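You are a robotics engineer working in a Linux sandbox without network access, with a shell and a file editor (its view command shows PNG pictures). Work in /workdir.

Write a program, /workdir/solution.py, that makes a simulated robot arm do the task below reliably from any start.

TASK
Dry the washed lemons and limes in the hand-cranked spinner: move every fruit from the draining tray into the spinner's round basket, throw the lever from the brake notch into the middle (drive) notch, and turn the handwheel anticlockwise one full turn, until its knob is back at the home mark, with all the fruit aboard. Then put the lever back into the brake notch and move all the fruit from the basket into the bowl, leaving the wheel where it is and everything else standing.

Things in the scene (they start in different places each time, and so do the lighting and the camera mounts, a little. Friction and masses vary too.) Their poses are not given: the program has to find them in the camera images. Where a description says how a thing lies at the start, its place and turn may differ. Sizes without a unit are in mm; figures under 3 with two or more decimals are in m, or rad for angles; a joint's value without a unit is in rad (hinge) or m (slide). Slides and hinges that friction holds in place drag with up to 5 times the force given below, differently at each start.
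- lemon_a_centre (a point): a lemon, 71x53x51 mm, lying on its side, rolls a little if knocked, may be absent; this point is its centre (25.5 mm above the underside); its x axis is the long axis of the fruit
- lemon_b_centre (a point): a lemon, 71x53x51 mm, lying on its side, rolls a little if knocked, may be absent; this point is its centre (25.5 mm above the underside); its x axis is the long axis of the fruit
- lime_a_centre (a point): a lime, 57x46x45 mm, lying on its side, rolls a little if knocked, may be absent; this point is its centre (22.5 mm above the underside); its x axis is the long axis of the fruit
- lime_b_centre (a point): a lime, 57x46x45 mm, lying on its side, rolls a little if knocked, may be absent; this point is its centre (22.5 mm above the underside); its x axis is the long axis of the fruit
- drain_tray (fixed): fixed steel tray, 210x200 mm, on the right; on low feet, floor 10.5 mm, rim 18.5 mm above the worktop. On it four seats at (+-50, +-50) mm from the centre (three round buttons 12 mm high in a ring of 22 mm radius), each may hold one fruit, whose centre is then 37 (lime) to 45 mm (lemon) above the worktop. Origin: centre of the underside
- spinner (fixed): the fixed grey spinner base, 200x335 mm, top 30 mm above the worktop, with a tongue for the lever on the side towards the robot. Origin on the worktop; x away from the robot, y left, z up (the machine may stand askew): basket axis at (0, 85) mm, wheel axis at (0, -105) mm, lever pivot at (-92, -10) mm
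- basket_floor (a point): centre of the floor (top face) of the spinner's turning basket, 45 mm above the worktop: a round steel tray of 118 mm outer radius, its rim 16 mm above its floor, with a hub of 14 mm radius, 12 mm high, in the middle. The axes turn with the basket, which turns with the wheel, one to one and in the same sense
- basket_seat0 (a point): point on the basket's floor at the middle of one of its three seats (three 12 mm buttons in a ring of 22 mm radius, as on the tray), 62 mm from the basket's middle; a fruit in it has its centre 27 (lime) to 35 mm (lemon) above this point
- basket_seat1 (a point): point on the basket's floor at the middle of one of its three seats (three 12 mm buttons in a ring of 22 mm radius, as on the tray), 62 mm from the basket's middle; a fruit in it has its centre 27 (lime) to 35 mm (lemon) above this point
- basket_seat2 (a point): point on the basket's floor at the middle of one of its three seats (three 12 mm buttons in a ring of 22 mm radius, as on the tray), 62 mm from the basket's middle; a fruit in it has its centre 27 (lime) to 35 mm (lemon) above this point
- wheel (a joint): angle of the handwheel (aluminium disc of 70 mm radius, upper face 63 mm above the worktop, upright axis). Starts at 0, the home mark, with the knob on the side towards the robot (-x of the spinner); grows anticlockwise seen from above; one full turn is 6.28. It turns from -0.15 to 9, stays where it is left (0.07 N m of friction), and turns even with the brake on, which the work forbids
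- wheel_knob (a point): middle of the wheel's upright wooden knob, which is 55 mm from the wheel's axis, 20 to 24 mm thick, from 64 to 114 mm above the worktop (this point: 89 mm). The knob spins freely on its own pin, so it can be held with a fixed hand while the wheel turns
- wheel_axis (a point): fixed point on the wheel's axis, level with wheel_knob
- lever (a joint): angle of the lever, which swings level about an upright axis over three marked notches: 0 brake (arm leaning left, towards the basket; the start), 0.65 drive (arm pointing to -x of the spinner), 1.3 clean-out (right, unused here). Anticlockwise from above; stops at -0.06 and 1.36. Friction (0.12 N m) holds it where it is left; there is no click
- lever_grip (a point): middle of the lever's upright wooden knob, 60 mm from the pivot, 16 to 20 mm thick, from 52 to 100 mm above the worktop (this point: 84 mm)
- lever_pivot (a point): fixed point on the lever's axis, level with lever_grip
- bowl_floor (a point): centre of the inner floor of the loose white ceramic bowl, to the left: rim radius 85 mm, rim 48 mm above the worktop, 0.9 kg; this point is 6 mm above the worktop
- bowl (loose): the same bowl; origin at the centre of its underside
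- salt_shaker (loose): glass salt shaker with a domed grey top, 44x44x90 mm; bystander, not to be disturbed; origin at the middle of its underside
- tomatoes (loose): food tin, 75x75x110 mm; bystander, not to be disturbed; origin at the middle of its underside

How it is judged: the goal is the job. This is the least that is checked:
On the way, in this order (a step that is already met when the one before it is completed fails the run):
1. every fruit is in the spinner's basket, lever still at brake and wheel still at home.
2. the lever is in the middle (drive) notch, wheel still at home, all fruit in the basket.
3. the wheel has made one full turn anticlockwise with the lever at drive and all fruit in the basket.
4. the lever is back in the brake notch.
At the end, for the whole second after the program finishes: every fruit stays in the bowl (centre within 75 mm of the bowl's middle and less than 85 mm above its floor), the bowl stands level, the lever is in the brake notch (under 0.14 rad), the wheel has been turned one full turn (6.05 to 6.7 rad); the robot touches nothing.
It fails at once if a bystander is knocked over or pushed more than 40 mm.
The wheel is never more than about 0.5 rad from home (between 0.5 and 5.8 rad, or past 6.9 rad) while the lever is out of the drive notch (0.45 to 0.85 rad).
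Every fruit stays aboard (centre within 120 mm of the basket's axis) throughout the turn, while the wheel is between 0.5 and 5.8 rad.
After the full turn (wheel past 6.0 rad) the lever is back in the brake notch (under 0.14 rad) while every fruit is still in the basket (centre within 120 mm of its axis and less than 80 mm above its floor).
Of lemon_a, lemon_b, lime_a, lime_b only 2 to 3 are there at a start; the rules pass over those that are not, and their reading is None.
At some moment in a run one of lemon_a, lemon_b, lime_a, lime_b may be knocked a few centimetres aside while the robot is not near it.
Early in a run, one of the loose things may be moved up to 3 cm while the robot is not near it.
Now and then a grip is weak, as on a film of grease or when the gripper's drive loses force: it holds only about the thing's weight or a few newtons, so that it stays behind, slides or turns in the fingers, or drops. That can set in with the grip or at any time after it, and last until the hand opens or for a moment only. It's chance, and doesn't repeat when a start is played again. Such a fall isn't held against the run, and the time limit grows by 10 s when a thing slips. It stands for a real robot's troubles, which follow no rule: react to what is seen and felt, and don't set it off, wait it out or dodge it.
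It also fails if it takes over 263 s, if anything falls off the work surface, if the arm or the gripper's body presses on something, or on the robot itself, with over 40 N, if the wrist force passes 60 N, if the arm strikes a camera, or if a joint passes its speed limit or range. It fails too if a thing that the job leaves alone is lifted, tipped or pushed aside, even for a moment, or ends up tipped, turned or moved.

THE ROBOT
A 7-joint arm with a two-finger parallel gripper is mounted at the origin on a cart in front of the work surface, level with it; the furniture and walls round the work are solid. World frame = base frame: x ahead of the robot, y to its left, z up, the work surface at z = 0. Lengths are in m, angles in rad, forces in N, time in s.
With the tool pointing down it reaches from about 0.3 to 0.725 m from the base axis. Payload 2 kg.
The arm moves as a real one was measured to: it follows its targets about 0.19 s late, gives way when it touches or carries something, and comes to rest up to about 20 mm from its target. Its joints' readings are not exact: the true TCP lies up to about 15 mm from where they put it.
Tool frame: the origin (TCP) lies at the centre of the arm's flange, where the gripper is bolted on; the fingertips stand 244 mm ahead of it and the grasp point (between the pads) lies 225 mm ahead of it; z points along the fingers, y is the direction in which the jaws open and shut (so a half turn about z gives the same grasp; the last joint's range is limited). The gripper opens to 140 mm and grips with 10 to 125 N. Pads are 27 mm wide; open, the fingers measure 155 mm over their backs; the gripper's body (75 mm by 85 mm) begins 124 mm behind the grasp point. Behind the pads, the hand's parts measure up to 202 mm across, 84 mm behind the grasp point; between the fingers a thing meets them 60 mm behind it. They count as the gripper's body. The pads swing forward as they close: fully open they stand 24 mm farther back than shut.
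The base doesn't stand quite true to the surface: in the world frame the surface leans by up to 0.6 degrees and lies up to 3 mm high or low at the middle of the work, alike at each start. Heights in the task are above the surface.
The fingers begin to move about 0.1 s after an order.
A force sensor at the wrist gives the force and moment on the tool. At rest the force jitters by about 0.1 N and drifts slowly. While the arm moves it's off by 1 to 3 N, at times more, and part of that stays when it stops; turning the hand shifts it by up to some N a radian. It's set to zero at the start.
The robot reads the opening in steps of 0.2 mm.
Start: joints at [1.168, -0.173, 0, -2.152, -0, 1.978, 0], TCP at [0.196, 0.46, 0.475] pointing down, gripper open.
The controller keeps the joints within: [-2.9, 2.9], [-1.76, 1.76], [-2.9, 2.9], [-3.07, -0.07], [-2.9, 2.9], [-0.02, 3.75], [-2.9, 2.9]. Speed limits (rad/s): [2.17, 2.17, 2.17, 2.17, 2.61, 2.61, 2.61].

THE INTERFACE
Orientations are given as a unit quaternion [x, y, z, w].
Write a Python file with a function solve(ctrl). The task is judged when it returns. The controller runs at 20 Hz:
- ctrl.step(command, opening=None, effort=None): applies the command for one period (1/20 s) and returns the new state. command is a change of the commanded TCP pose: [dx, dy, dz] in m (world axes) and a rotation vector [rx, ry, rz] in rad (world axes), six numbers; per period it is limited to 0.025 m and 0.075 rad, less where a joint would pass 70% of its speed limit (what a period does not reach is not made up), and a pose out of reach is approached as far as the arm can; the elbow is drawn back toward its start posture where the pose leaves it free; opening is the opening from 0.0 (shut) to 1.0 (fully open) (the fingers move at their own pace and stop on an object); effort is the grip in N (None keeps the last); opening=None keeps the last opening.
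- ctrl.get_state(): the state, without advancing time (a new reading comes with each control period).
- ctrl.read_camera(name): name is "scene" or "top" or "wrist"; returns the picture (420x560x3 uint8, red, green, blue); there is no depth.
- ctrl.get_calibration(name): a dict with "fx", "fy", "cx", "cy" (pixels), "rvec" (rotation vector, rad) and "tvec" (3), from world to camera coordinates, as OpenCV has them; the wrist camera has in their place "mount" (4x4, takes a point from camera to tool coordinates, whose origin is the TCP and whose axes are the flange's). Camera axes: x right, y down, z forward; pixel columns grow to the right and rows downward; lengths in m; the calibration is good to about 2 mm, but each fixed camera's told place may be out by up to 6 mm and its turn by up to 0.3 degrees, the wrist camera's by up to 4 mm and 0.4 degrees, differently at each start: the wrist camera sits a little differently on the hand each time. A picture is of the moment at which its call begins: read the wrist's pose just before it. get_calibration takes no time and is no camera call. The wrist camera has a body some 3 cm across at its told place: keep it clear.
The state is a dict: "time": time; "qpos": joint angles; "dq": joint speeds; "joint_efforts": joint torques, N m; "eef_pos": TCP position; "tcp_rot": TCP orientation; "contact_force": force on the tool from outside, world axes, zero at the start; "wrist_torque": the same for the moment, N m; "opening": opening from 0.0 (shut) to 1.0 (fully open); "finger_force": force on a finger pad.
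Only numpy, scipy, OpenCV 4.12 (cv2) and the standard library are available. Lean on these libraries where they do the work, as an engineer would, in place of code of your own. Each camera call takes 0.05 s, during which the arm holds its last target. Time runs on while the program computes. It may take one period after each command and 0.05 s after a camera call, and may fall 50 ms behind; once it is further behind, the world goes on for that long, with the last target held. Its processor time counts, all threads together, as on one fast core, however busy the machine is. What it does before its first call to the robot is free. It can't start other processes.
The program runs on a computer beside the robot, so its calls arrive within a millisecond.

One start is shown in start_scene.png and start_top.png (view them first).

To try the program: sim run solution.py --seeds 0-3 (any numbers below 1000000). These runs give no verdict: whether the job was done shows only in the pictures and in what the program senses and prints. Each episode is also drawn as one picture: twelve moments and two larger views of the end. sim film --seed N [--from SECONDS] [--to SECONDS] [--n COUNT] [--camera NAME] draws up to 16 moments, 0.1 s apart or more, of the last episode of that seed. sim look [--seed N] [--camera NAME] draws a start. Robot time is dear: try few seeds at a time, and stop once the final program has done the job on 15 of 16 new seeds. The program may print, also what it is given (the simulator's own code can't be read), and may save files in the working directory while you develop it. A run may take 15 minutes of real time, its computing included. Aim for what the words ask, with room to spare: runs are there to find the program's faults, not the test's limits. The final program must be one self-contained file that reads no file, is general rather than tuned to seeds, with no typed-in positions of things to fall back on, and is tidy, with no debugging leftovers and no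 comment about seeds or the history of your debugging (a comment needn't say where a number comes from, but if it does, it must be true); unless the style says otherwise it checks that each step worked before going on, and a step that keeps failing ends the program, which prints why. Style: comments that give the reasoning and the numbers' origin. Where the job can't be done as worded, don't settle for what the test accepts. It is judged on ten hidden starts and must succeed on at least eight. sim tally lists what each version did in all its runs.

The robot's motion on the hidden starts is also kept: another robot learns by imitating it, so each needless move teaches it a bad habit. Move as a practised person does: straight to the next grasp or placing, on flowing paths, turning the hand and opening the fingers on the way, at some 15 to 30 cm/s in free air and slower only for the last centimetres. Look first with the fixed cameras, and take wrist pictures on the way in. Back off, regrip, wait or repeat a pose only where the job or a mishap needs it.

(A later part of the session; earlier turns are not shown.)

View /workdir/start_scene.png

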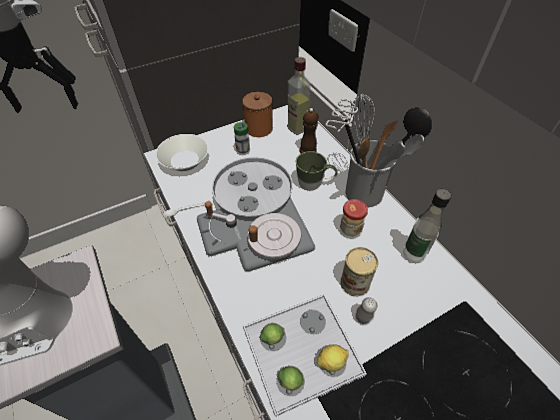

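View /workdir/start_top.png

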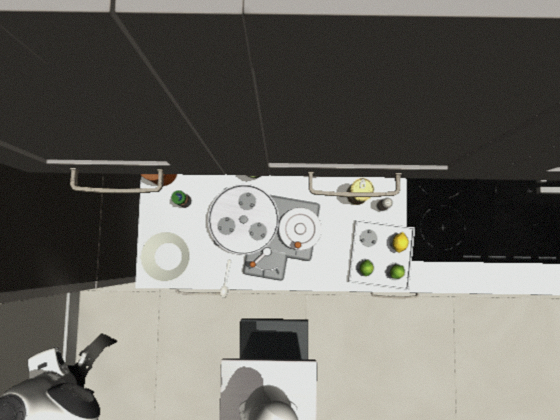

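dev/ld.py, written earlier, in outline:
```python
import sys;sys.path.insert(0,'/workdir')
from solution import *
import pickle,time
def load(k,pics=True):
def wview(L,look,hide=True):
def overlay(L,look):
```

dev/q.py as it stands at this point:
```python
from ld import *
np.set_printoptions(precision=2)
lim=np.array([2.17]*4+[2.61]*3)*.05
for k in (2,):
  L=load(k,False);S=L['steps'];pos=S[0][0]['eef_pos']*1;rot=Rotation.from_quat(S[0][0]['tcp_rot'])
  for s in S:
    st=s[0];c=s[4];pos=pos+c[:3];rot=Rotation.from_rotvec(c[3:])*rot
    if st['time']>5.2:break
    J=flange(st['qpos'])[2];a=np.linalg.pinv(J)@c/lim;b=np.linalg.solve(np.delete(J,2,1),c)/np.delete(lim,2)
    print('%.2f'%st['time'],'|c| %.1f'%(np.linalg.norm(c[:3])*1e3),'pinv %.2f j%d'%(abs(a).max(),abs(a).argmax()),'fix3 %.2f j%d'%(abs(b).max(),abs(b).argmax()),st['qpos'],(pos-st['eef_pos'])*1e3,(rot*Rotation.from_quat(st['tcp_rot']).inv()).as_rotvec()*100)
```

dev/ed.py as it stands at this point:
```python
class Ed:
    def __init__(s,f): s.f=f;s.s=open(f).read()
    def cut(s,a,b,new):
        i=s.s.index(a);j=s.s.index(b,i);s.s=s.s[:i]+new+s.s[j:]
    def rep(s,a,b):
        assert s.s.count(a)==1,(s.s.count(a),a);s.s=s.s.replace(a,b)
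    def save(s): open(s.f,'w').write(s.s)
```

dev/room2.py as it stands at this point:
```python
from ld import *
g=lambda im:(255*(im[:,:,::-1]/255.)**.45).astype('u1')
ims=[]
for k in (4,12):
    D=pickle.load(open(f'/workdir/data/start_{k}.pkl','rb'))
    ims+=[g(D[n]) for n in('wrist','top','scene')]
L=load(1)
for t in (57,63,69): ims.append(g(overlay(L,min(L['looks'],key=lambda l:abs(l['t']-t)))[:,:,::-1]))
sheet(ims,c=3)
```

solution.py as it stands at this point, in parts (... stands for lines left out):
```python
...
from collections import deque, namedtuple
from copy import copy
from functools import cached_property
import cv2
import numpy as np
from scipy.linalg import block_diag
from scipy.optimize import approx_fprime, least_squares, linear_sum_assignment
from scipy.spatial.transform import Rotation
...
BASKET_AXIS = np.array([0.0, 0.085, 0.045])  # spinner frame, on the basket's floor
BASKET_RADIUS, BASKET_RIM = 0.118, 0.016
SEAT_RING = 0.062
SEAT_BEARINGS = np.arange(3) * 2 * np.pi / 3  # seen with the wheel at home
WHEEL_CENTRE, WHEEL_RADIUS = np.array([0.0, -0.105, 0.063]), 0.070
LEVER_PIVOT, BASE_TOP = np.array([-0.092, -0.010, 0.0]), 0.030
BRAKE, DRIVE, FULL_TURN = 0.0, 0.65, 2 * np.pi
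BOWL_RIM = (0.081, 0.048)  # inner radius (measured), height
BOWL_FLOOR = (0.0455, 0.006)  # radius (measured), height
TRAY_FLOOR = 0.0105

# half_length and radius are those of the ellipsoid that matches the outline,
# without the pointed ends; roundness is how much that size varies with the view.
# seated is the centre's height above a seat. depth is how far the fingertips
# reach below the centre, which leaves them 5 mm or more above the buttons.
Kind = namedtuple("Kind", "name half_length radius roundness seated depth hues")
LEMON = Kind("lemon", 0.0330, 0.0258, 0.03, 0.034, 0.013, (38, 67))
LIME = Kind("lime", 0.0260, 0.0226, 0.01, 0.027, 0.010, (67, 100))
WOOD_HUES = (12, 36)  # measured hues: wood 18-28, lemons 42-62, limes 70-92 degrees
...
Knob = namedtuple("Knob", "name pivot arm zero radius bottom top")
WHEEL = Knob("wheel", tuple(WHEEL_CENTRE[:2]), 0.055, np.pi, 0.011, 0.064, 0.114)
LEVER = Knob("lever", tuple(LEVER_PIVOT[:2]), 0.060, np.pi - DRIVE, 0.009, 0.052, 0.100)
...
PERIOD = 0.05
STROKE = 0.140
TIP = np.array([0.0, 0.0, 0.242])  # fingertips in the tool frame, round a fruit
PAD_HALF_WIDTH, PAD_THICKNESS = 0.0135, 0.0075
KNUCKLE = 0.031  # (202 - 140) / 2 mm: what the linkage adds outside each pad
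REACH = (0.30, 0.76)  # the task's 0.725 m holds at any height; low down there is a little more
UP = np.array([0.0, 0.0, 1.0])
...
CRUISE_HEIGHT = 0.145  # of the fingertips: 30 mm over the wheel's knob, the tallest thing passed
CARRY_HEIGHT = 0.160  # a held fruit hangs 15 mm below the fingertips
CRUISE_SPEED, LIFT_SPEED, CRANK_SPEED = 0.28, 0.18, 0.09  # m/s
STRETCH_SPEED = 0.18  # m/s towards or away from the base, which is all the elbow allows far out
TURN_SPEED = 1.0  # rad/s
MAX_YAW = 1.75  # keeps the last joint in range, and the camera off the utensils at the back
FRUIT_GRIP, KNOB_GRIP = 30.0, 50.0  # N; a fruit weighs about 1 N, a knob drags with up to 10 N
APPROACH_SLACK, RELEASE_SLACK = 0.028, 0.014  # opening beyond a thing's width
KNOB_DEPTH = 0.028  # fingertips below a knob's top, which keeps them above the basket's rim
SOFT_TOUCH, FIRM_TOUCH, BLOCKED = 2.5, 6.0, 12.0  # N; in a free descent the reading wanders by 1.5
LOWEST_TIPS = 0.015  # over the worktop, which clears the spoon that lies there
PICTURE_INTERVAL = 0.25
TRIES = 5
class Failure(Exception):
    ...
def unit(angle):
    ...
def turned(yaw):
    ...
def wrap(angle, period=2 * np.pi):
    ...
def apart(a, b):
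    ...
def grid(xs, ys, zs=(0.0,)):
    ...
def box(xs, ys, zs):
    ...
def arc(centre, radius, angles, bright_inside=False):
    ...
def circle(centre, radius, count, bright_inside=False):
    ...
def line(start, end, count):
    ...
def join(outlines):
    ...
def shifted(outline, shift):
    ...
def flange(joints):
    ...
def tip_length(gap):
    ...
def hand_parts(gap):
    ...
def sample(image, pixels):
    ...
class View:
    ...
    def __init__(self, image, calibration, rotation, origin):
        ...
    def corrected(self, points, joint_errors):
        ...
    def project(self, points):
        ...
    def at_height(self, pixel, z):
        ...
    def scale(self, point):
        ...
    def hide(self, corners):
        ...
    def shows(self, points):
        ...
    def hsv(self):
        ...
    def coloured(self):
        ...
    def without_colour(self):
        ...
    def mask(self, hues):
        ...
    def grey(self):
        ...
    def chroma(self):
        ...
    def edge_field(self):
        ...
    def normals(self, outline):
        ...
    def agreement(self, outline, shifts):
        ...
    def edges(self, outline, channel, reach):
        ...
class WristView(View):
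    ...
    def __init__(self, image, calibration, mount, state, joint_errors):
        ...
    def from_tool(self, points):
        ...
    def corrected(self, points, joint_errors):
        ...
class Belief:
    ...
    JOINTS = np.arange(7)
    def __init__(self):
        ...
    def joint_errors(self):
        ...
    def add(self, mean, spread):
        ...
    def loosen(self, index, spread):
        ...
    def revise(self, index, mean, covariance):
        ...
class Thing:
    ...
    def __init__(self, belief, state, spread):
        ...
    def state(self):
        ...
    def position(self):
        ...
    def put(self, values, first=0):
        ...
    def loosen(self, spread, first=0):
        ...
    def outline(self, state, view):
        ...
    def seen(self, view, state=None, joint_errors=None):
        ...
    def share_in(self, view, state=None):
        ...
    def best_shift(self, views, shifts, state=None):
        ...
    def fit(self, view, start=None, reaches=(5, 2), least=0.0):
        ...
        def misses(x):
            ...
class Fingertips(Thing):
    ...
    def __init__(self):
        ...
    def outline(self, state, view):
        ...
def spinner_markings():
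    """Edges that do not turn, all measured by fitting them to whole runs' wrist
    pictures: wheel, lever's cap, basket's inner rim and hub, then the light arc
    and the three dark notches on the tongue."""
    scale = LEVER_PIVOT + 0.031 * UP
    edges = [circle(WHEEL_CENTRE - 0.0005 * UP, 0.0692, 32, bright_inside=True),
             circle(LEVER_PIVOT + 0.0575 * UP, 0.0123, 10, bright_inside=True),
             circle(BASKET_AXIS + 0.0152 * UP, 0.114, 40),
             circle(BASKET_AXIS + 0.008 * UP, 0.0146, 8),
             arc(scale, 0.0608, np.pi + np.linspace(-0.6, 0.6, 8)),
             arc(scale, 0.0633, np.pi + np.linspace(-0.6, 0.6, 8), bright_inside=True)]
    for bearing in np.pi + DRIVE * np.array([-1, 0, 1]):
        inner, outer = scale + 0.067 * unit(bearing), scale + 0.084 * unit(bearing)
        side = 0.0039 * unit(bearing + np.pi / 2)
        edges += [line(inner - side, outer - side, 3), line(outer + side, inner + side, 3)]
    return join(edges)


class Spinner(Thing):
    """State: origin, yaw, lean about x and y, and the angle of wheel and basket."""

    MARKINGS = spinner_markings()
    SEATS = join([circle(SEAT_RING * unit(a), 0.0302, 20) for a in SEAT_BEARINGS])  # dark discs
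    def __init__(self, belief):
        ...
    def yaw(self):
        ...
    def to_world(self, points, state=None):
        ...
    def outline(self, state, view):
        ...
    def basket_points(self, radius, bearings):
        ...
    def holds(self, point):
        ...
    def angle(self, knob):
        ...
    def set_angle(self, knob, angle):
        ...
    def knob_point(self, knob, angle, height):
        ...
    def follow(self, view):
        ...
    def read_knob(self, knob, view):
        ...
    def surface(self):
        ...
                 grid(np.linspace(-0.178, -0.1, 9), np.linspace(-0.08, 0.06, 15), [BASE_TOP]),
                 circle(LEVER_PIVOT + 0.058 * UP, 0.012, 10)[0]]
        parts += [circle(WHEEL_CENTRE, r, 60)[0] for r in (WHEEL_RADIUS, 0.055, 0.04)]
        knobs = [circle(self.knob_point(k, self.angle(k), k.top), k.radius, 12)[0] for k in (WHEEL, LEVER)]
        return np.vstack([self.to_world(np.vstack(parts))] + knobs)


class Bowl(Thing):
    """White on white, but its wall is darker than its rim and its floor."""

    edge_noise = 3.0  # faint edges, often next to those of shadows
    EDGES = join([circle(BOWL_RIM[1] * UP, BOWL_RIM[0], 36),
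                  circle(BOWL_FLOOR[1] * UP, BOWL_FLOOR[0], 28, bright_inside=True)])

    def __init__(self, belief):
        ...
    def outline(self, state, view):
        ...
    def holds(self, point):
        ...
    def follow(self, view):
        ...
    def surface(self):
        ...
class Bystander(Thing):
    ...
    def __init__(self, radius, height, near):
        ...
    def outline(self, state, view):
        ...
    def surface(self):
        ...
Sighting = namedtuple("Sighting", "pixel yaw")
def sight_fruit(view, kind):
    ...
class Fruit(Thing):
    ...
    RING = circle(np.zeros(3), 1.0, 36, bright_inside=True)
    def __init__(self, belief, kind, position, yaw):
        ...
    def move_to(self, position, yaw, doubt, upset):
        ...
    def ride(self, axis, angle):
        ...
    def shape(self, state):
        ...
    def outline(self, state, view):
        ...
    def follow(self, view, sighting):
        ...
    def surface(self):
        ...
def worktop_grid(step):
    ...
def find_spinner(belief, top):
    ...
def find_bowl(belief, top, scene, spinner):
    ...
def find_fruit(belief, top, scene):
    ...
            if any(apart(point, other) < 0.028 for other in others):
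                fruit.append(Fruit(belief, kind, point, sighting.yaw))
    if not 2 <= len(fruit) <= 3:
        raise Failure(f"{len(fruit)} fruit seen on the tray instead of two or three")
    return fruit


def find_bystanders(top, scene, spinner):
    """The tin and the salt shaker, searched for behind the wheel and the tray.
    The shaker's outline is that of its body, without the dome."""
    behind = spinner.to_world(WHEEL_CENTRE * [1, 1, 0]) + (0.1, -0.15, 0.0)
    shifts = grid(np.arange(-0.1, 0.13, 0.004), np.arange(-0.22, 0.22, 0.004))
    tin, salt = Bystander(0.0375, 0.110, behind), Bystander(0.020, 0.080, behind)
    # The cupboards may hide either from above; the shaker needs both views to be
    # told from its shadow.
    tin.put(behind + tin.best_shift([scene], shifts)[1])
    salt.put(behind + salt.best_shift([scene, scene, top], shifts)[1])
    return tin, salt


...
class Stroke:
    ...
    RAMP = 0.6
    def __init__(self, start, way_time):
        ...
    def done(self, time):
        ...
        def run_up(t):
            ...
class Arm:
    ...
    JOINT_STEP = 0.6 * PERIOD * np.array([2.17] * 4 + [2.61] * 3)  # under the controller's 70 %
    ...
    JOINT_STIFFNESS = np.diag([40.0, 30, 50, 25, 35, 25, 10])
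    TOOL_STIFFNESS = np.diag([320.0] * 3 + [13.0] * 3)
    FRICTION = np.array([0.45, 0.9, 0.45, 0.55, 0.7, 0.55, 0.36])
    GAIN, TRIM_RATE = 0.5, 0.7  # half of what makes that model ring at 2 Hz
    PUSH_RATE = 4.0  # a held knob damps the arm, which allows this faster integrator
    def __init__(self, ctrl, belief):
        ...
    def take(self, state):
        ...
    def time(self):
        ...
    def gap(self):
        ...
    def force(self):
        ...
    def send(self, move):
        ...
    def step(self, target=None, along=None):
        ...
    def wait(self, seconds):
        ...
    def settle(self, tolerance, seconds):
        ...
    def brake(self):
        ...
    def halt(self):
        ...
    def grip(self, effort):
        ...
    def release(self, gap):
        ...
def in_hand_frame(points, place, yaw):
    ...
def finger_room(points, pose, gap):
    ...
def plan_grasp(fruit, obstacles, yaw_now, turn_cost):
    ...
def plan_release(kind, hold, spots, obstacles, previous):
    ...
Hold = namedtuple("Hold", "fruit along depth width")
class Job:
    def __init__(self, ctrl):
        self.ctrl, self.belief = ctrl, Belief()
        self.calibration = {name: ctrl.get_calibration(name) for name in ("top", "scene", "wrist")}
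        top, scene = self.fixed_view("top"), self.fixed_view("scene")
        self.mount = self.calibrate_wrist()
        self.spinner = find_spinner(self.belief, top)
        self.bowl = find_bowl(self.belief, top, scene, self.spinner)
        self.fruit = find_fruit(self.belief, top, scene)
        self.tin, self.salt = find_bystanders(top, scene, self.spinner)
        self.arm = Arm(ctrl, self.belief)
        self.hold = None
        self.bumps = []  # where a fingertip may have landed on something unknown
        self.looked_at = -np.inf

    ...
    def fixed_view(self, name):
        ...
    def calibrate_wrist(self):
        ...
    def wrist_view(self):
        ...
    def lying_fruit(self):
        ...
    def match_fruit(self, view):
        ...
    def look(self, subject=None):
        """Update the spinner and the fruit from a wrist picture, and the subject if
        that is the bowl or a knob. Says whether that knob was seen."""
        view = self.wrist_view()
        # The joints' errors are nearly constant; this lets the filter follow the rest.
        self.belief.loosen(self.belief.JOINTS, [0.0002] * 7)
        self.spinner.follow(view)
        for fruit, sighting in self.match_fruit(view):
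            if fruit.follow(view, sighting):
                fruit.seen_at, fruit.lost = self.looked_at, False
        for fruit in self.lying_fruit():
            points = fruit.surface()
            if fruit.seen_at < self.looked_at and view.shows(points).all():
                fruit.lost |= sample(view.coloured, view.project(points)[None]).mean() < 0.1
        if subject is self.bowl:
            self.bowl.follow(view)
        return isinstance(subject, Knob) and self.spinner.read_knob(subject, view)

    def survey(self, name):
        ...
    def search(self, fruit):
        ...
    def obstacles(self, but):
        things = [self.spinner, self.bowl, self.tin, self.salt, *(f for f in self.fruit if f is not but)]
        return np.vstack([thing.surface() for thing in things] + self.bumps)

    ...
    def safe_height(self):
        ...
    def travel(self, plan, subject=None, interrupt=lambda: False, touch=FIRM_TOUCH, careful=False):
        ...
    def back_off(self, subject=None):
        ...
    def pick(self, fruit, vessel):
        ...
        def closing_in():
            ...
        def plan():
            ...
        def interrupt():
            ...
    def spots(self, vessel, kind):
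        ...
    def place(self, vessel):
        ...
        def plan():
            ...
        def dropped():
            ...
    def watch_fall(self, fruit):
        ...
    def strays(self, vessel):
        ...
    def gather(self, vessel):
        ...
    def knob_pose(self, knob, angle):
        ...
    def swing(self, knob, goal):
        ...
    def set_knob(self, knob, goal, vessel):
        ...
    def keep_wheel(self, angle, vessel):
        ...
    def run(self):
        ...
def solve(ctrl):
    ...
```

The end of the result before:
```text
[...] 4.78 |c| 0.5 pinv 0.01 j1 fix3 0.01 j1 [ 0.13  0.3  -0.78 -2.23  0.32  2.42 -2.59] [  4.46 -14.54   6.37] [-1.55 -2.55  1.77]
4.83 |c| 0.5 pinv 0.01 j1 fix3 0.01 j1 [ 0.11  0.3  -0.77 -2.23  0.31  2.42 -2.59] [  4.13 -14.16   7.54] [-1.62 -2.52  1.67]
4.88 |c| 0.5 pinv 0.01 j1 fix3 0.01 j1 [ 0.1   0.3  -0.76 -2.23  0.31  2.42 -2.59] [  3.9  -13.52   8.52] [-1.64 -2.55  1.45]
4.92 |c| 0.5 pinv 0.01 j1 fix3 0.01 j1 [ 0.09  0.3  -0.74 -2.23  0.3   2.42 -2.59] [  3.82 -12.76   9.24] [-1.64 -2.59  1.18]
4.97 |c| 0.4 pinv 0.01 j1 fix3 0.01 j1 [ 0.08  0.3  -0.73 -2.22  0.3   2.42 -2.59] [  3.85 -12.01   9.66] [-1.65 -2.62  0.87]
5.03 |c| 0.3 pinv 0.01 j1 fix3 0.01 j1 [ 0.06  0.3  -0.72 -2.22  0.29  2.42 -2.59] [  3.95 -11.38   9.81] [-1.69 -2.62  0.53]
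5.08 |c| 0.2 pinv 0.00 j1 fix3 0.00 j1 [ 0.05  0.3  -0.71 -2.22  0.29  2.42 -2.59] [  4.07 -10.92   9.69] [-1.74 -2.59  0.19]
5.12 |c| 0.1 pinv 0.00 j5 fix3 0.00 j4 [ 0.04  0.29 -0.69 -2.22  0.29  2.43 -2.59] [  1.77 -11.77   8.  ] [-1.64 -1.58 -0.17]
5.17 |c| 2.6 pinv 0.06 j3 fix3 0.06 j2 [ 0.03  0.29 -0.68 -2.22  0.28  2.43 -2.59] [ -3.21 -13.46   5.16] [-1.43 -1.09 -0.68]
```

```bash
cd /workdir && export OMP_NUM_THREADS=1 OPENBLAS_NUM_THREADS=1 && cat > dev/ik.py <<'E'
from ld import *
np.set_printoptions(precision=2)
lim=np.array([2.17]*4+[2.61]*3)*.05
L=load(2,False);S=L['steps'];q0=np.array([1.168,-0.173,0,-2.152,0,1.978,0])
print(np.array(L['cal']['wrist']['mount']))
def stepq(q,c,k):
    J=flange(q)[2];P=np.linalg.pinv(J);return P@c+k*(np.eye(7)-P@J)@(q0-q)
for k in(.02,.035,.05,.08):
    q=q0.copy();o=[]
    for i,s in enumerate(S[:78]):
        d=stepq(q,s[4],k);q=q+d
        if i in(30,50,60,72):o.append((q[[0,2]],S[i+3][0]['qpos'][[0,2]]))
    print(k,*[str(a)+str(b) for a,b in o])
for goal in([.427,-.324,.03,1.74],[.56,-.42,.03,-.5],[.45,-.31,.03,.2]):
 for R in(0,.42,.46,.5):
    a=np.array([.196,.46,.233,1.168]);g=np.array(goal);mid=(a+g)[:2]/2;b=max(0,R-np.hypot(*mid));n=np.array([-(g-a)[1],(g-a)[0]]);n/=np.hypot(*n)
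    cr=Stroke(0,np.hypot(apart(a,g),2*b)/.28);de=Stroke(cr.end-.5,.115/.18);q=q0.copy();p=a;m=0;cl=9;o=[]
    for t in np.arange(.05,de.end+.3,.0625):
        s=cr.done(t);x=a+(g-a)*s;x[:2]+=b*n*np.sin(np.pi*s)**2;x[2]=a[2]+(.145-a[2])*s-.115*de.done(t)
        d=stepq(q,np.r_[(x-p)[:3],0,0,(x-p)[3]],.05);p=x;q=q+d;m=max(m,abs(d/lim).max());cl=min(cl,np.hypot(x[0]-.39,x[1]-.455));o.append(q)
    print(goal,R,'max %.2f'%m,'clear %.3f'%cl,'q3min %.2f'%np.min(o,0)[2],'end',q,'rate',d[[0,2]]*20)
E
python3 dev/ik.py
```

```text
[[ 0.    0.98  0.22 -0.07]
 [-1.    0.    0.   -0.01]
 [ 0.   -0.22  0.98  0.02]
 [ 0.    0.    0.    1.  ]]
0.02 [ 0.73 -0.61][ 0.62 -0.53] [ 0.97 -1.48][ 0.53 -1.17] [ 1.14 -1.76][ 0.3  -0.96] [ 1.18 -1.8 ][ 0.1  -0.76]
0.035 [ 0.73 -0.61][ 0.62 -0.53] [ 0.97 -1.48][ 0.53 -1.17] [ 1.14 -1.76][ 0.3  -0.96] [ 1.17 -1.78][ 0.1  -0.76]
0.05 [ 0.73 -0.61][ 0.62 -0.53] [ 0.96 -1.48][ 0.53 -1.17] [ 1.14 -1.76][ 0.3  -0.96] [ 1.17 -1.78][ 0.1  -0.76]
0.08 [ 0.72 -0.61][ 0.62 -0.53] [ 0.96 -1.49][ 0.53 -1.17] [ 1.13 -1.75][ 0.3  -0.96] [ 1.16 -1.76][ 0.1  -0.76]
[0.427, -0.324, 0.03, 1.74] 0 max 0.48 clear 0.185 q3min -1.78 end [ 1.15 -0.8  -1.77 -2.24 -1.01  2.13 -1.74] rate [-0.02  0.04]
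[0.427, -0.324, 0.03, 1.74] 0.42 max 0.53 clear 0.175 q3min -1.80 end [ 1.16 -0.77 -1.78 -2.23 -0.98  2.15 -1.76] rate [-0.04  0.07]
[0.427, -0.324, 0.03, 1.74] 0.46 max 0.56 clear 0.168 q3min -1.82 end [ 1.17 -0.76 -1.79 -2.23 -0.96  2.16 -1.77] rate [-0.05  0.08]
[0.427, -0.324, 0.03, 1.74] 0.5 max 0.62 clear 0.159 q3min -1.84 end [ 1.18 -0.74 -1.8  -2.23 -0.94  2.18 -1.78] rate [-0.06  0.1 ]
[0.56, -0.42, 0.03, -0.5] 0 max 0.63 clear 0.178 q3min -0.93 end [-0.23  0.68 -0.52 -1.63  0.4   2.2  -0.41] rate [-0.06  0.07]
[0.56, -0.42, 0.03, -0.5] 0.42 max 0.54 clear 0.174 q3min -0.90 end [-0.24  0.68 -0.52 -1.62  0.4   2.2  -0.4 ] rate [-0.05  0.07]
[0.56, -0.42, 0.03, -0.5] 0.46 max 0.51 clear 0.170 q3min -0.87 end [-0.24  0.68 -0.52 -1.61  0.4   2.19 -0.4 ] rate [-0.05  0.07]
[0.56, -0.42, 0.03, -0.5] 0.5 max 0.49 clear 0.165 q3min -0.84 end [-0.24  0.68 -0.52 -1.61  0.39  2.19 -0.4 ] rate [-0.05  0.06]
[0.45, -0.31, 0.03, 0.2] 0 max 0.52 clear 0.183 q3min -1.15 end [ 0.13  0.27 -0.76 -2.28  0.27  2.47 -1.02] rate [-0.15  0.15]
[0.45, -0.31, 0.03, 0.2] 0.42 max 0.47 clear 0.173 q3min -1.09 end [ 0.12  0.27 -0.75 -2.27  0.28  2.46 -1.02] rate [-0.14  0.14]
[0.45, -0.31, 0.03, 0.2] 0.46 max 0.44 clear 0.166 q3min -1.06 end [ 0.11  0.27 -0.74 -2.26  0.28  2.45 -1.02] rate [-0.13  0.13]
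[0.45, -0.31, 0.03, 0.2] 0.5 max 0.41 clear 0.157 q3min -1.03 end [ 0.11  0.27 -0.73 -2.26  0.28  2.45 -1.02] rate [-0.13  0.13]
```

```bash
cd /workdir && export OMP_NUM_THREADS=1 OPENBLAS_NUM_THREADS=1 && cat > dev/ik.py <<'E'
from ld import *
np.set_printoptions(precision=2)
lim=np.array([2.17]*4+[2.61]*3)*.05
q0=np.array([1.168,-0.173,0,-2.152,0,1.978,0])
def stepq(q,c,k,W):
    J=flange(q)[2];P=np.linalg.pinv(J);return P@c+k*(np.eye(7)-P@J)@(W*(q0-q))
Ls=[load(i,False)['steps'] for i in(0,2,3)];res=[]
for W in([0,0,1,0,0,0,0],[0,1,1,1,1,1,0],[0,1,1,1,1,1,1],[0,0,1,0,1,0,0],[1,1,1,1,1,1,0],[0,1,1,1,0,0,0]):
  for k in(.025,.05,.075,.1,.2):
    e=[]
    for S in Ls:
      q=q0.copy()
      for i,s in enumerate(S[:78]):
        q=q+stepq(q,s[4],k,np.array(W));e.append(q[2]-S[i+3][0]['qpos'][2])
    res.append((np.sqrt(np.mean(np.square(e))),k,W))
res.sort();print(*res[:5],sep='\n');k,W=res[0][1:];W=np.array(W)
for goal in([.427,-.324,.03,1.74],[.56,-.42,.03,-.5],[.45,-.31,.03,.2]):
 for R in(0,.42,.46,.5):
    a=np.array([.196,.46,.233,1.168]);g=np.array(goal);mid=(a+g)[:2]/2;b=max(0,R-np.hypot(*mid));n=np.array([-(g-a)[1],(g-a)[0]]);n/=np.hypot(*n)
    cr=Stroke(0,np.hypot(apart(a,g),2*b)/.28);de=Stroke(cr.end-.5,.115/.18);q=q0.copy();p=a;m=0;cl=9;o=[]
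    for t in np.arange(.05,de.end+.3,.0625):
        s=cr.done(t);x=a+(g-a)*s;x[:2]+=b*n*np.sin(np.pi*s)**2;x[2]=a[2]+(.145-a[2])*s-.115*de.done(t)
        d=stepq(q,np.r_[(x-p)[:3],0,0,(x-p)[3]],k,W);p=x;q=q+d;m=max(m,abs(d/lim).max());cl=min(cl,np.hypot(x[0]-.39,x[1]-.455));o.append(q)
    print(goal,R,'max %.2f'%m,'clear %.3f'%cl,'q3min %.2f'%np.min(o,0)[2],'end',q,'rate',d[[0,2]]*20)
E
python3 dev/ik.py
```

```text
(np.float64(0.059003511438870865), 0.05, [0, 1, 1, 1, 0, 0, 0])
(np.float64(0.07200965077845355), 0.1, [1, 1, 1, 1, 1, 1, 0])
(np.float64(0.07871398246098517), 0.2, [1, 1, 1, 1, 1, 1, 0])
(np.float64(0.08815674453563517), 0.075, [1, 1, 1, 1, 1, 1, 0])
(np.float64(0.09449075268900696), 0.05, [0, 0, 1, 0, 1, 0, 0])
[0.427, -0.324, 0.03, 1.74] 0 max 0.53 clear 0.185 q3min -1.09 end [-0.06  0.22 -0.62 -2.32  0.18  2.5  -2.54] rate [-0.3   0.29]
[0.427, -0.324, 0.03, 1.74] 0.42 max 0.50 clear 0.175 q3min -0.87 end [-0.17  0.2  -0.5  -2.31  0.14  2.48 -2.52] rate [-0.25  0.25]
[0.427, -0.324, 0.03, 1.74] 0.46 max 0.48 clear 0.168 q3min -0.80 end [-0.21  0.2  -0.46 -2.31  0.13  2.48 -2.51] rate [-0.23  0.23]
[0.427, -0.324, 0.03, 1.74] 0.5 max 0.45 clear 0.159 q3min -0.72 end [-0.26  0.2  -0.41 -2.3   0.12  2.48 -2.5 ] rate [-0.21  0.2 ]
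[0.56, -0.42, 0.03, -0.5] 0 max 0.55 clear 0.178 q3min -0.60 end [-0.47  0.62 -0.23 -1.63  0.18  2.24 -0.28] rate [-0.12  0.14]
[0.56, -0.42, 0.03, -0.5] 0.42 max 0.53 clear 0.174 q3min -0.57 end [-0.48  0.62 -0.22 -1.63  0.17  2.23 -0.27] rate [-0.11  0.13]
[0.56, -0.42, 0.03, -0.5] 0.46 max 0.51 clear 0.170 q3min -0.54 end [-0.49  0.62 -0.21 -1.62  0.16  2.22 -0.27] rate [-0.11  0.13]
[0.56, -0.42, 0.03, -0.5] 0.5 max 0.48 clear 0.165 q3min -0.52 end [-0.49  0.62 -0.21 -1.62  0.16  2.22 -0.26] rate [-0.11  0.13]
[0.45, -0.31, 0.03, 0.2] 0 max 0.46 clear 0.183 q3min -0.71 end [-0.23  0.22 -0.4  -2.28  0.13  2.48 -0.92] rate [-0.2  0.2]
[0.45, -0.31, 0.03, 0.2] 0.42 max 0.37 clear 0.173 q3min -0.65 end [-0.26  0.22 -0.37 -2.27  0.12  2.47 -0.92] rate [-0.18  0.18]
[0.45, -0.31, 0.03, 0.2] 0.46 max 0.34 clear 0.166 q3min -0.62 end [-0.28  0.22 -0.34 -2.27  0.11  2.47 -0.91] rate [-0.17  0.17]
[0.45, -0.31, 0.03, 0.2] 0.5 max 0.30 clear 0.157 q3min -0.59 end [-0.3   0.22 -0.33 -2.26  0.11  2.47 -0.9 ] rate [-0.17  0.17]
```

```bash
cd /workdir && export OMP_NUM_THREADS=1 OPENBLAS_NUM_THREADS=1 && cat > dev/q.py <<'E'
from ld import *
np.set_printoptions(precision=1)
for k in (0,2,3):
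  S=load(k,False)['steps'];h=np.zeros((2,7));prev=S[0][1];print()
  for s in S:
    st=s[0];R,p,J=flange(st['qpos']+s[5]);P=np.linalg.pinv(J);mv=s[1]-prev;prev=s[1]
    a=P@[*mv[:3],0,0,mv[3]];nul=(st['dq']-P@J@st['dq'])*.05
    h=np.clip(h+np.array([a,a+nul])/.004,-1,1)
    K=Arm.JOINT_STIFFNESS+J.T@Arm.TOOL_STIFFNESS@J;le=(J@np.linalg.solve(K,(Arm.FRICTION*h).T)).T;le=le[:,:3]+np.cross(le[:,3:],R@TIP)
    if 3.9<st['time']<5.1 and round(st['time']*20)%3==0: print('%.2f'%st['time'],'err',(p+R@TIP-s[1][:3])*1e3,'dlean',(le[1]-le[0])*1e3,h[0],h[1])
E
python3 dev/q.py
```

```text

4.05 err [-1.7  3.6 34.4] dlean [0. 0. 0.] [-1.  1.  1. -1.  1.  1. -1.] [-1.  1.  1. -1.  1.  1. -1.]
4.20 err [-0.6  4.4 29.5] dlean [0. 0. 0.] [-1.  1.  1. -1.  1.  1. -1.] [-1.  1.  1. -1.  1.  1. -1.]
4.35 err [-2.2  2.6 18.8] dlean [0. 0. 0.] [-1.  1.  1. -1.  1.  1. -1.] [-1.  1.  1. -1.  1.  1. -1.]
4.50 err [-4.2  0.2  5.6] dlean [-3.7 -1.8  2.5] [-1.  1.  1. -1.  1.  1. -1.] [-1.   0.5  1.  -1.  -1.   1.   0.2]
4.65 err [-3.5  0.7 -1.7] dlean [-3.5  1.9  6.8] [-1.  1.  1. -1.  1.  1. -1.] [-1. -1.  1. -1. -1.  1.  1.]
4.80 err [-1.5  2.3 -4.2] dlean [-3.6  1.8  6.8] [-1.  1.  1. -1.  1.  1. -1.] [-1. -1.  1. -1. -1.  1.  1.]
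4.95 err [-1.3  2.4 -6.3] dlean [-3.7  1.6  6.9] [-1.  1.  1. -1.  1.  1. -1.] [-1. -1.  1. -1. -1.  1.  1.]

3.92 err [ 0.1 11.3 37.7] dlean [0. 0. 0.] [-1.  1.  1. -1.  1.  1. -1.] [-1.  1.  1. -1.  1.  1. -1.]
4.17 err [-3.   6.4 31.4] dlean [0. 0. 0.] [-1.  1.  1. -1.  1.  1. -1.] [-1.  1.  1. -1.  1.  1. -1.]
4.22 err [-3.8  6.2 27.9] dlean [0. 0. 0.] [-1.  1.  1. -1.  1.  1. -1.] [-1.  1.  1. -1.  1.  1. -1.]
4.47 err [-6.1  3.5  5.9] dlean [-2.8  1.6  4.9] [-1.  1.  1. -1.  1.  1. -1.] [-1.  -0.4  1.  -1.  -1.   1.   1. ]
4.53 err [-6.3  3.3  2.4] dlean [-2.4  3.3  6.6] [-1.  1.  1. -1.  1.  1. -1.] [-1. -1.  1. -1. -1.  1.  1.]
4.78 err [-4.   4.2 -5.1] dlean [-2.7  3.   6.8] [-1.  1.  1. -1.  1.  1. -1.] [-1. -1.  1. -1. -1.  1.  1.]
4.83 err [-3.6  3.9 -5.8] dlean [-2.8  2.9  6.9] [-1.  1.  1. -1.  1.  1. -1.] [-1. -1.  1. -1. -1.  1.  1.]
5.08 err [-3.2  1.9 -6.3] dlean [-3.1  2.5  6.9] [-1.  1.  1. -1.  1.  1. -1.] [-1. -1.  1. -1. -1.  1.  1.]

3.91 err [-7.9 22.  24.3] dlean [0.9 1.3 0. ] [-0.8  1.  -1.  -0.3  1.   1.  -1. ] [-1.   1.   1.  -0.3  1.   1.  -1. ]
4.21 err [-2.   3.1 35.3] dlean [0. 0. 0.] [-1.  1.  1. -1.  1.  1. -1.] [-1.  1.  1. -1.  1.  1. -1.]
4.36 err [-1.2  3.6 30.8] dlean [0. 0. 0.] [-1.  1.  1. -1.  1.  1. -1.] [-1.  1.  1. -1.  1.  1. -1.]
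4.51 err [-2.6  1.9 20.9] dlean [0. 0. 0.] [-1.  1.  1. -1.  1.  1. -1.] [-1.  1.  1. -1.  1.  1. -1.]
4.66 err [-4.4  0.2  7.6] dlean [-3.6 -1.9  2.2] [-1.  1.  1. -1.  1.  1. -1.] [-1.   0.6  1.  -1.  -1.   1.   0.7]
4.81 err [-3.6  0.7 -0.7] dlean [-3.5  2.   6.8] [-1.  1.  1. -1.  1.  1. -1.] [-1. -1.  1. -1. -1.  1.  1.]
4.96 err [-1.6  2.2 -3.6] dlean [-3.6  1.8  6.9] [-1.  1.  1. -1.  1.  1. -1.] [-1. -1.  1. -1. -1.  1.  1.]
```

```bash
cd /workdir && cat > dev/p4.py <<'E'
from ed import Ed
e=Ed('/workdir/solution.py')
e.rep('''TRAY_FLOOR = 0.0105
''','''TRAY_HALF, TRAY_FLOOR, TRAY_RIM = (0.105, 0.100), 0.0105, 0.0185
SEAT_DISC = 0.0302  # radius (measured) of the dark disc under each seat's buttons
''')
e.rep("circle(SEAT_RING * unit(a), 0.0302, 20) for a in SEAT_BEARINGS])  # dark discs","circle(SEAT_RING * unit(a), SEAT_DISC, 20) for a in SEAT_BEARINGS])")
e.rep('''class Bowl(Thing):''','''class Tray(Thing):
    """Followed because a stray fruit tends to end up against its rim. State: origin, yaw."""

    edge_noise = 3.0  # the rim's edge is often next to that of a shadow
    CORNERS = np.array([(1, 1, 1), (-1, 1, 1), (-1, -1, 1), (1, -1, 1)]) * [*TRAY_HALF, TRAY_RIM]
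    SIDES = list(zip(CORNERS, np.roll(CORNERS, -1, axis=0)))
    EDGES = join([circle(seat, SEAT_DISC, 14) for seat in grid((-0.05, 0.05), (-0.05, 0.05), [TRAY_FLOOR])]
                 + [line(start, end, 8) for start, end in SIDES])

    def __init__(self, belief):
        super().__init__(belief, np.zeros(4), [0.01, 0.01, 0.004, 0.05])

    def outline(self, state, view):
        return shifted(self.EDGES @ turned(state[3]).T, state[:3])

    def follow(self, view):
        view = view.without_colour()
        if self.share_in(view) > 0.4:
            steps = np.linspace(-0.021, 0.021, 15)
            shift = self.best_shift([view], grid(steps, steps))[1]
            self.fit(view, self.state + [*shift, 0.0], (4, 2), least=0.3)

    def surface(self):
        rim = np.vstack([np.linspace(start, end, 30) for start, end in self.SIDES])
        return rim @ turned(self.state[3]).T + self.position


class Bowl(Thing):''')
e.rep('''def find_bystanders(''','''def find_tray(belief, top, fruit):
    """The tray's middle is at most 71 mm, a seat's distance, from that of the fruit."""
    steps = np.arange(-0.08, 0.08, 0.003)
    places = grid(steps, steps) + np.mean([one.position for one in fruit], axis=0) * [1, 1, 0]
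    tray, view, found = Tray(belief), top.without_colour(), []
    for yaw in np.arange(-0.4, 0.41, 0.04):
        score, place = tray.best_shift([view], places, np.array([0, 0, 0, yaw]))
        found.append((score, *place, yaw))
    tray.put(max(found)[1:])
    return tray


def find_bystanders(''')
e.rep('''        self.tin, self.salt = find_by''','''        self.tray = find_tray(self.belief, top, self.fruit)
        self.tin, self.salt = find_by''')
e.rep('''        self.spinner.follow(view)
''','''        self.spinner.follow(view)
        self.tray.follow(view)
''')
e.rep('Update the spinner and the fruit from a wrist picture, and the subject if\n        that is','Update spinner, tray and fruit from a wrist picture, and the subject if\n        that is')
e.rep('''        things = [self.spinner, self.bowl, self.tin, self.salt, *(f for f in self.fruit if f is not but)]
''','''        things = [self.spinner, self.tray, self.bowl, self.tin, self.salt]
        things += [fruit for fruit in self.fruit if fruit is not but]
''')
e.save()
E
cd dev && python3 p4.py && cd .. && export OMP_NUM_THREADS=1 OPENBLAS_NUM_THREADS=1 && cat dev/replay.py && cat > dev/tr.py <<'E'
from ld import *
ims=[]
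def fv(D,n):
    c=D['cal_'+n];R=cv2.Rodrigues(c['rvec'])[0].T
    return View(D[n],c,R,-R@c['tvec'])
for k in range(16):
    D=pickle.load(open(f'/workdir/data/start_{k}.pkl','rb'))
    top,scene=fv(D,'top'),fv(D,'scene');B=Belief();F=find_fruit(B,top,scene);t0=time.process_time();t=find_tray(B,top,F);t0=time.process_time()-t0
    print(k,t.state*1e3,'%.2f'%t.best_shift([top],np.zeros((1,3)))[0],'%.0f ms'%(t0*1e3))
    c=top.project(t.position).round().astype(int);im=cv2.resize(cv2.getRectSubPix(top.image,(101,101),tuple(c.tolist())),None,fx=4,fy=4)[:,:,::-1].copy()
    for q in top.project(t.outline(t.state,top)[0]):cv2.circle(im,tuple(((q-c+50.5)*4).astype(int).tolist()),1,(0,0,255),-1)
    ims.append(im)
sheet(ims,c=4)
E
python3 dev/tr.py
```

View /workdir/pics/z.png

```text
from ld import *
k=int(sys.argv[1]);L=load(k)
class C:
    cur=None
    def get_calibration(s,n):return L['cal'][n]
    def get_state(s):return s.cur[1] if s.cur else L['pics'][0][1]
    def read_camera(s,n):return s.cur[2] if s.cur else [p for p in L['pics'] if p[0]==n][0][2]
c=C();t=time.process_time();j=Job(c);print('init',time.process_time()-t)
try: x,g=pickle.load(open(f'data/ba_{k}.pkl','rb'))
except: x=None
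prev=None;TT=[]
for n,l in enumerate(L['looks']):
    c.cur=L['pics'][l['pic']]
    if prev is not None and l['hold']!=prev: f=j.fruit[prev];s=l['fruit'][prev][1];f.move_to(s[:3]-[0,0,0],s[3],.006)
    prev=l['hold'];j.hold=None if prev is None else Hold(j.fruit[prev],0,.01,.05)
    if n and abs(l['sp'][6]-L['looks'][n-1]['sp'][6])>1:j.spinner.put([l['sp'][6]],6)
    o=j.spinner.state;t=time.process_time();j.look(j.bowl if l['sp'][6]>3 else None);t=time.process_time()-t;TT.append(t)
    R,p,J=flange(c.cur[1]['qpos']+j.belief.joint_errors);tip=p+R@TIP;e=0
    if x is not None:  # fingertip in the spinner's frame: filter minus batch
        R2,p2,_=flange(c.cur[1]['qpos']+np.r_[x[6:12],x[14]]);t2=p2+R2@(TIP+x[15:18]);loc=lambda t,s:(t-s[:3])@(Rotation.from_rotvec([s[4],s[5],0]).as_matrix()@turned(s[3]))
        e=(loc(tip,j.spinner.state)-loc(t2,x))*1e3
    if len(sys.argv)<3 or n%int(sys.argv[2])==0 or n<22: print('%.1f %3.0fms'%(l['t'],t*1e3),int(j.spinner.locked),'e',e,'dq',(j.belief.joint_errors*1e3).round(),'w %.2f'%j.spinner.state[6],*[np.r_[f.state[:3]*1e3,f.state[4]*100].round() if f.seen_at==j.looked_at else 'L' if f.lost else '-' for f in j.fruit])
print(np.percentile(TT,[50,90,100])*1e3,j.spinner.state*1e3,j.bowl.state*1e3)
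0 [ 507.1 -363.3    0.    -0. ] 0.55 98 ms
1 [ 483.8 -349.6    0.    40. ] 0.61 96 ms
2 [ 503.7 -375.3    0.   -40. ] 0.55 102 ms
3 [ 488.1 -374.     0.    80. ] 0.60 102 ms
4 [ 477.9 -358.4    0.   120. ] 0.51 98 ms
5 [ 474.2 -370.9    0.    80. ] 0.47 99 ms
6 [ 497.8 -366.9    0.    80. ] 0.51 98 ms
7 [ 506.2 -377.2    0.    80. ] 0.56 88 ms
8 [ 487.4 -366.4    0.   -80. ] 0.51 91 ms
9 [ 510.3 -356.9    0.  -120. ] 0.52 85 ms
10 [ 471.8 -359.4    0.    -0. ] 0.57 88 ms
11 [ 497.8 -374.6    0.   120. ] 0.33 89 ms
12 [ 481.5 -356.1    0.   120. ] 0.44 98 ms
13 [ 511.7 -362.8    0.   120. ] 0.57 100 ms
14 [ 494.1 -357.3    0.    -0. ] 0.62 99 ms
15 [ 471.3 -359.8    0.    -0. ] 0.43 100 ms
```

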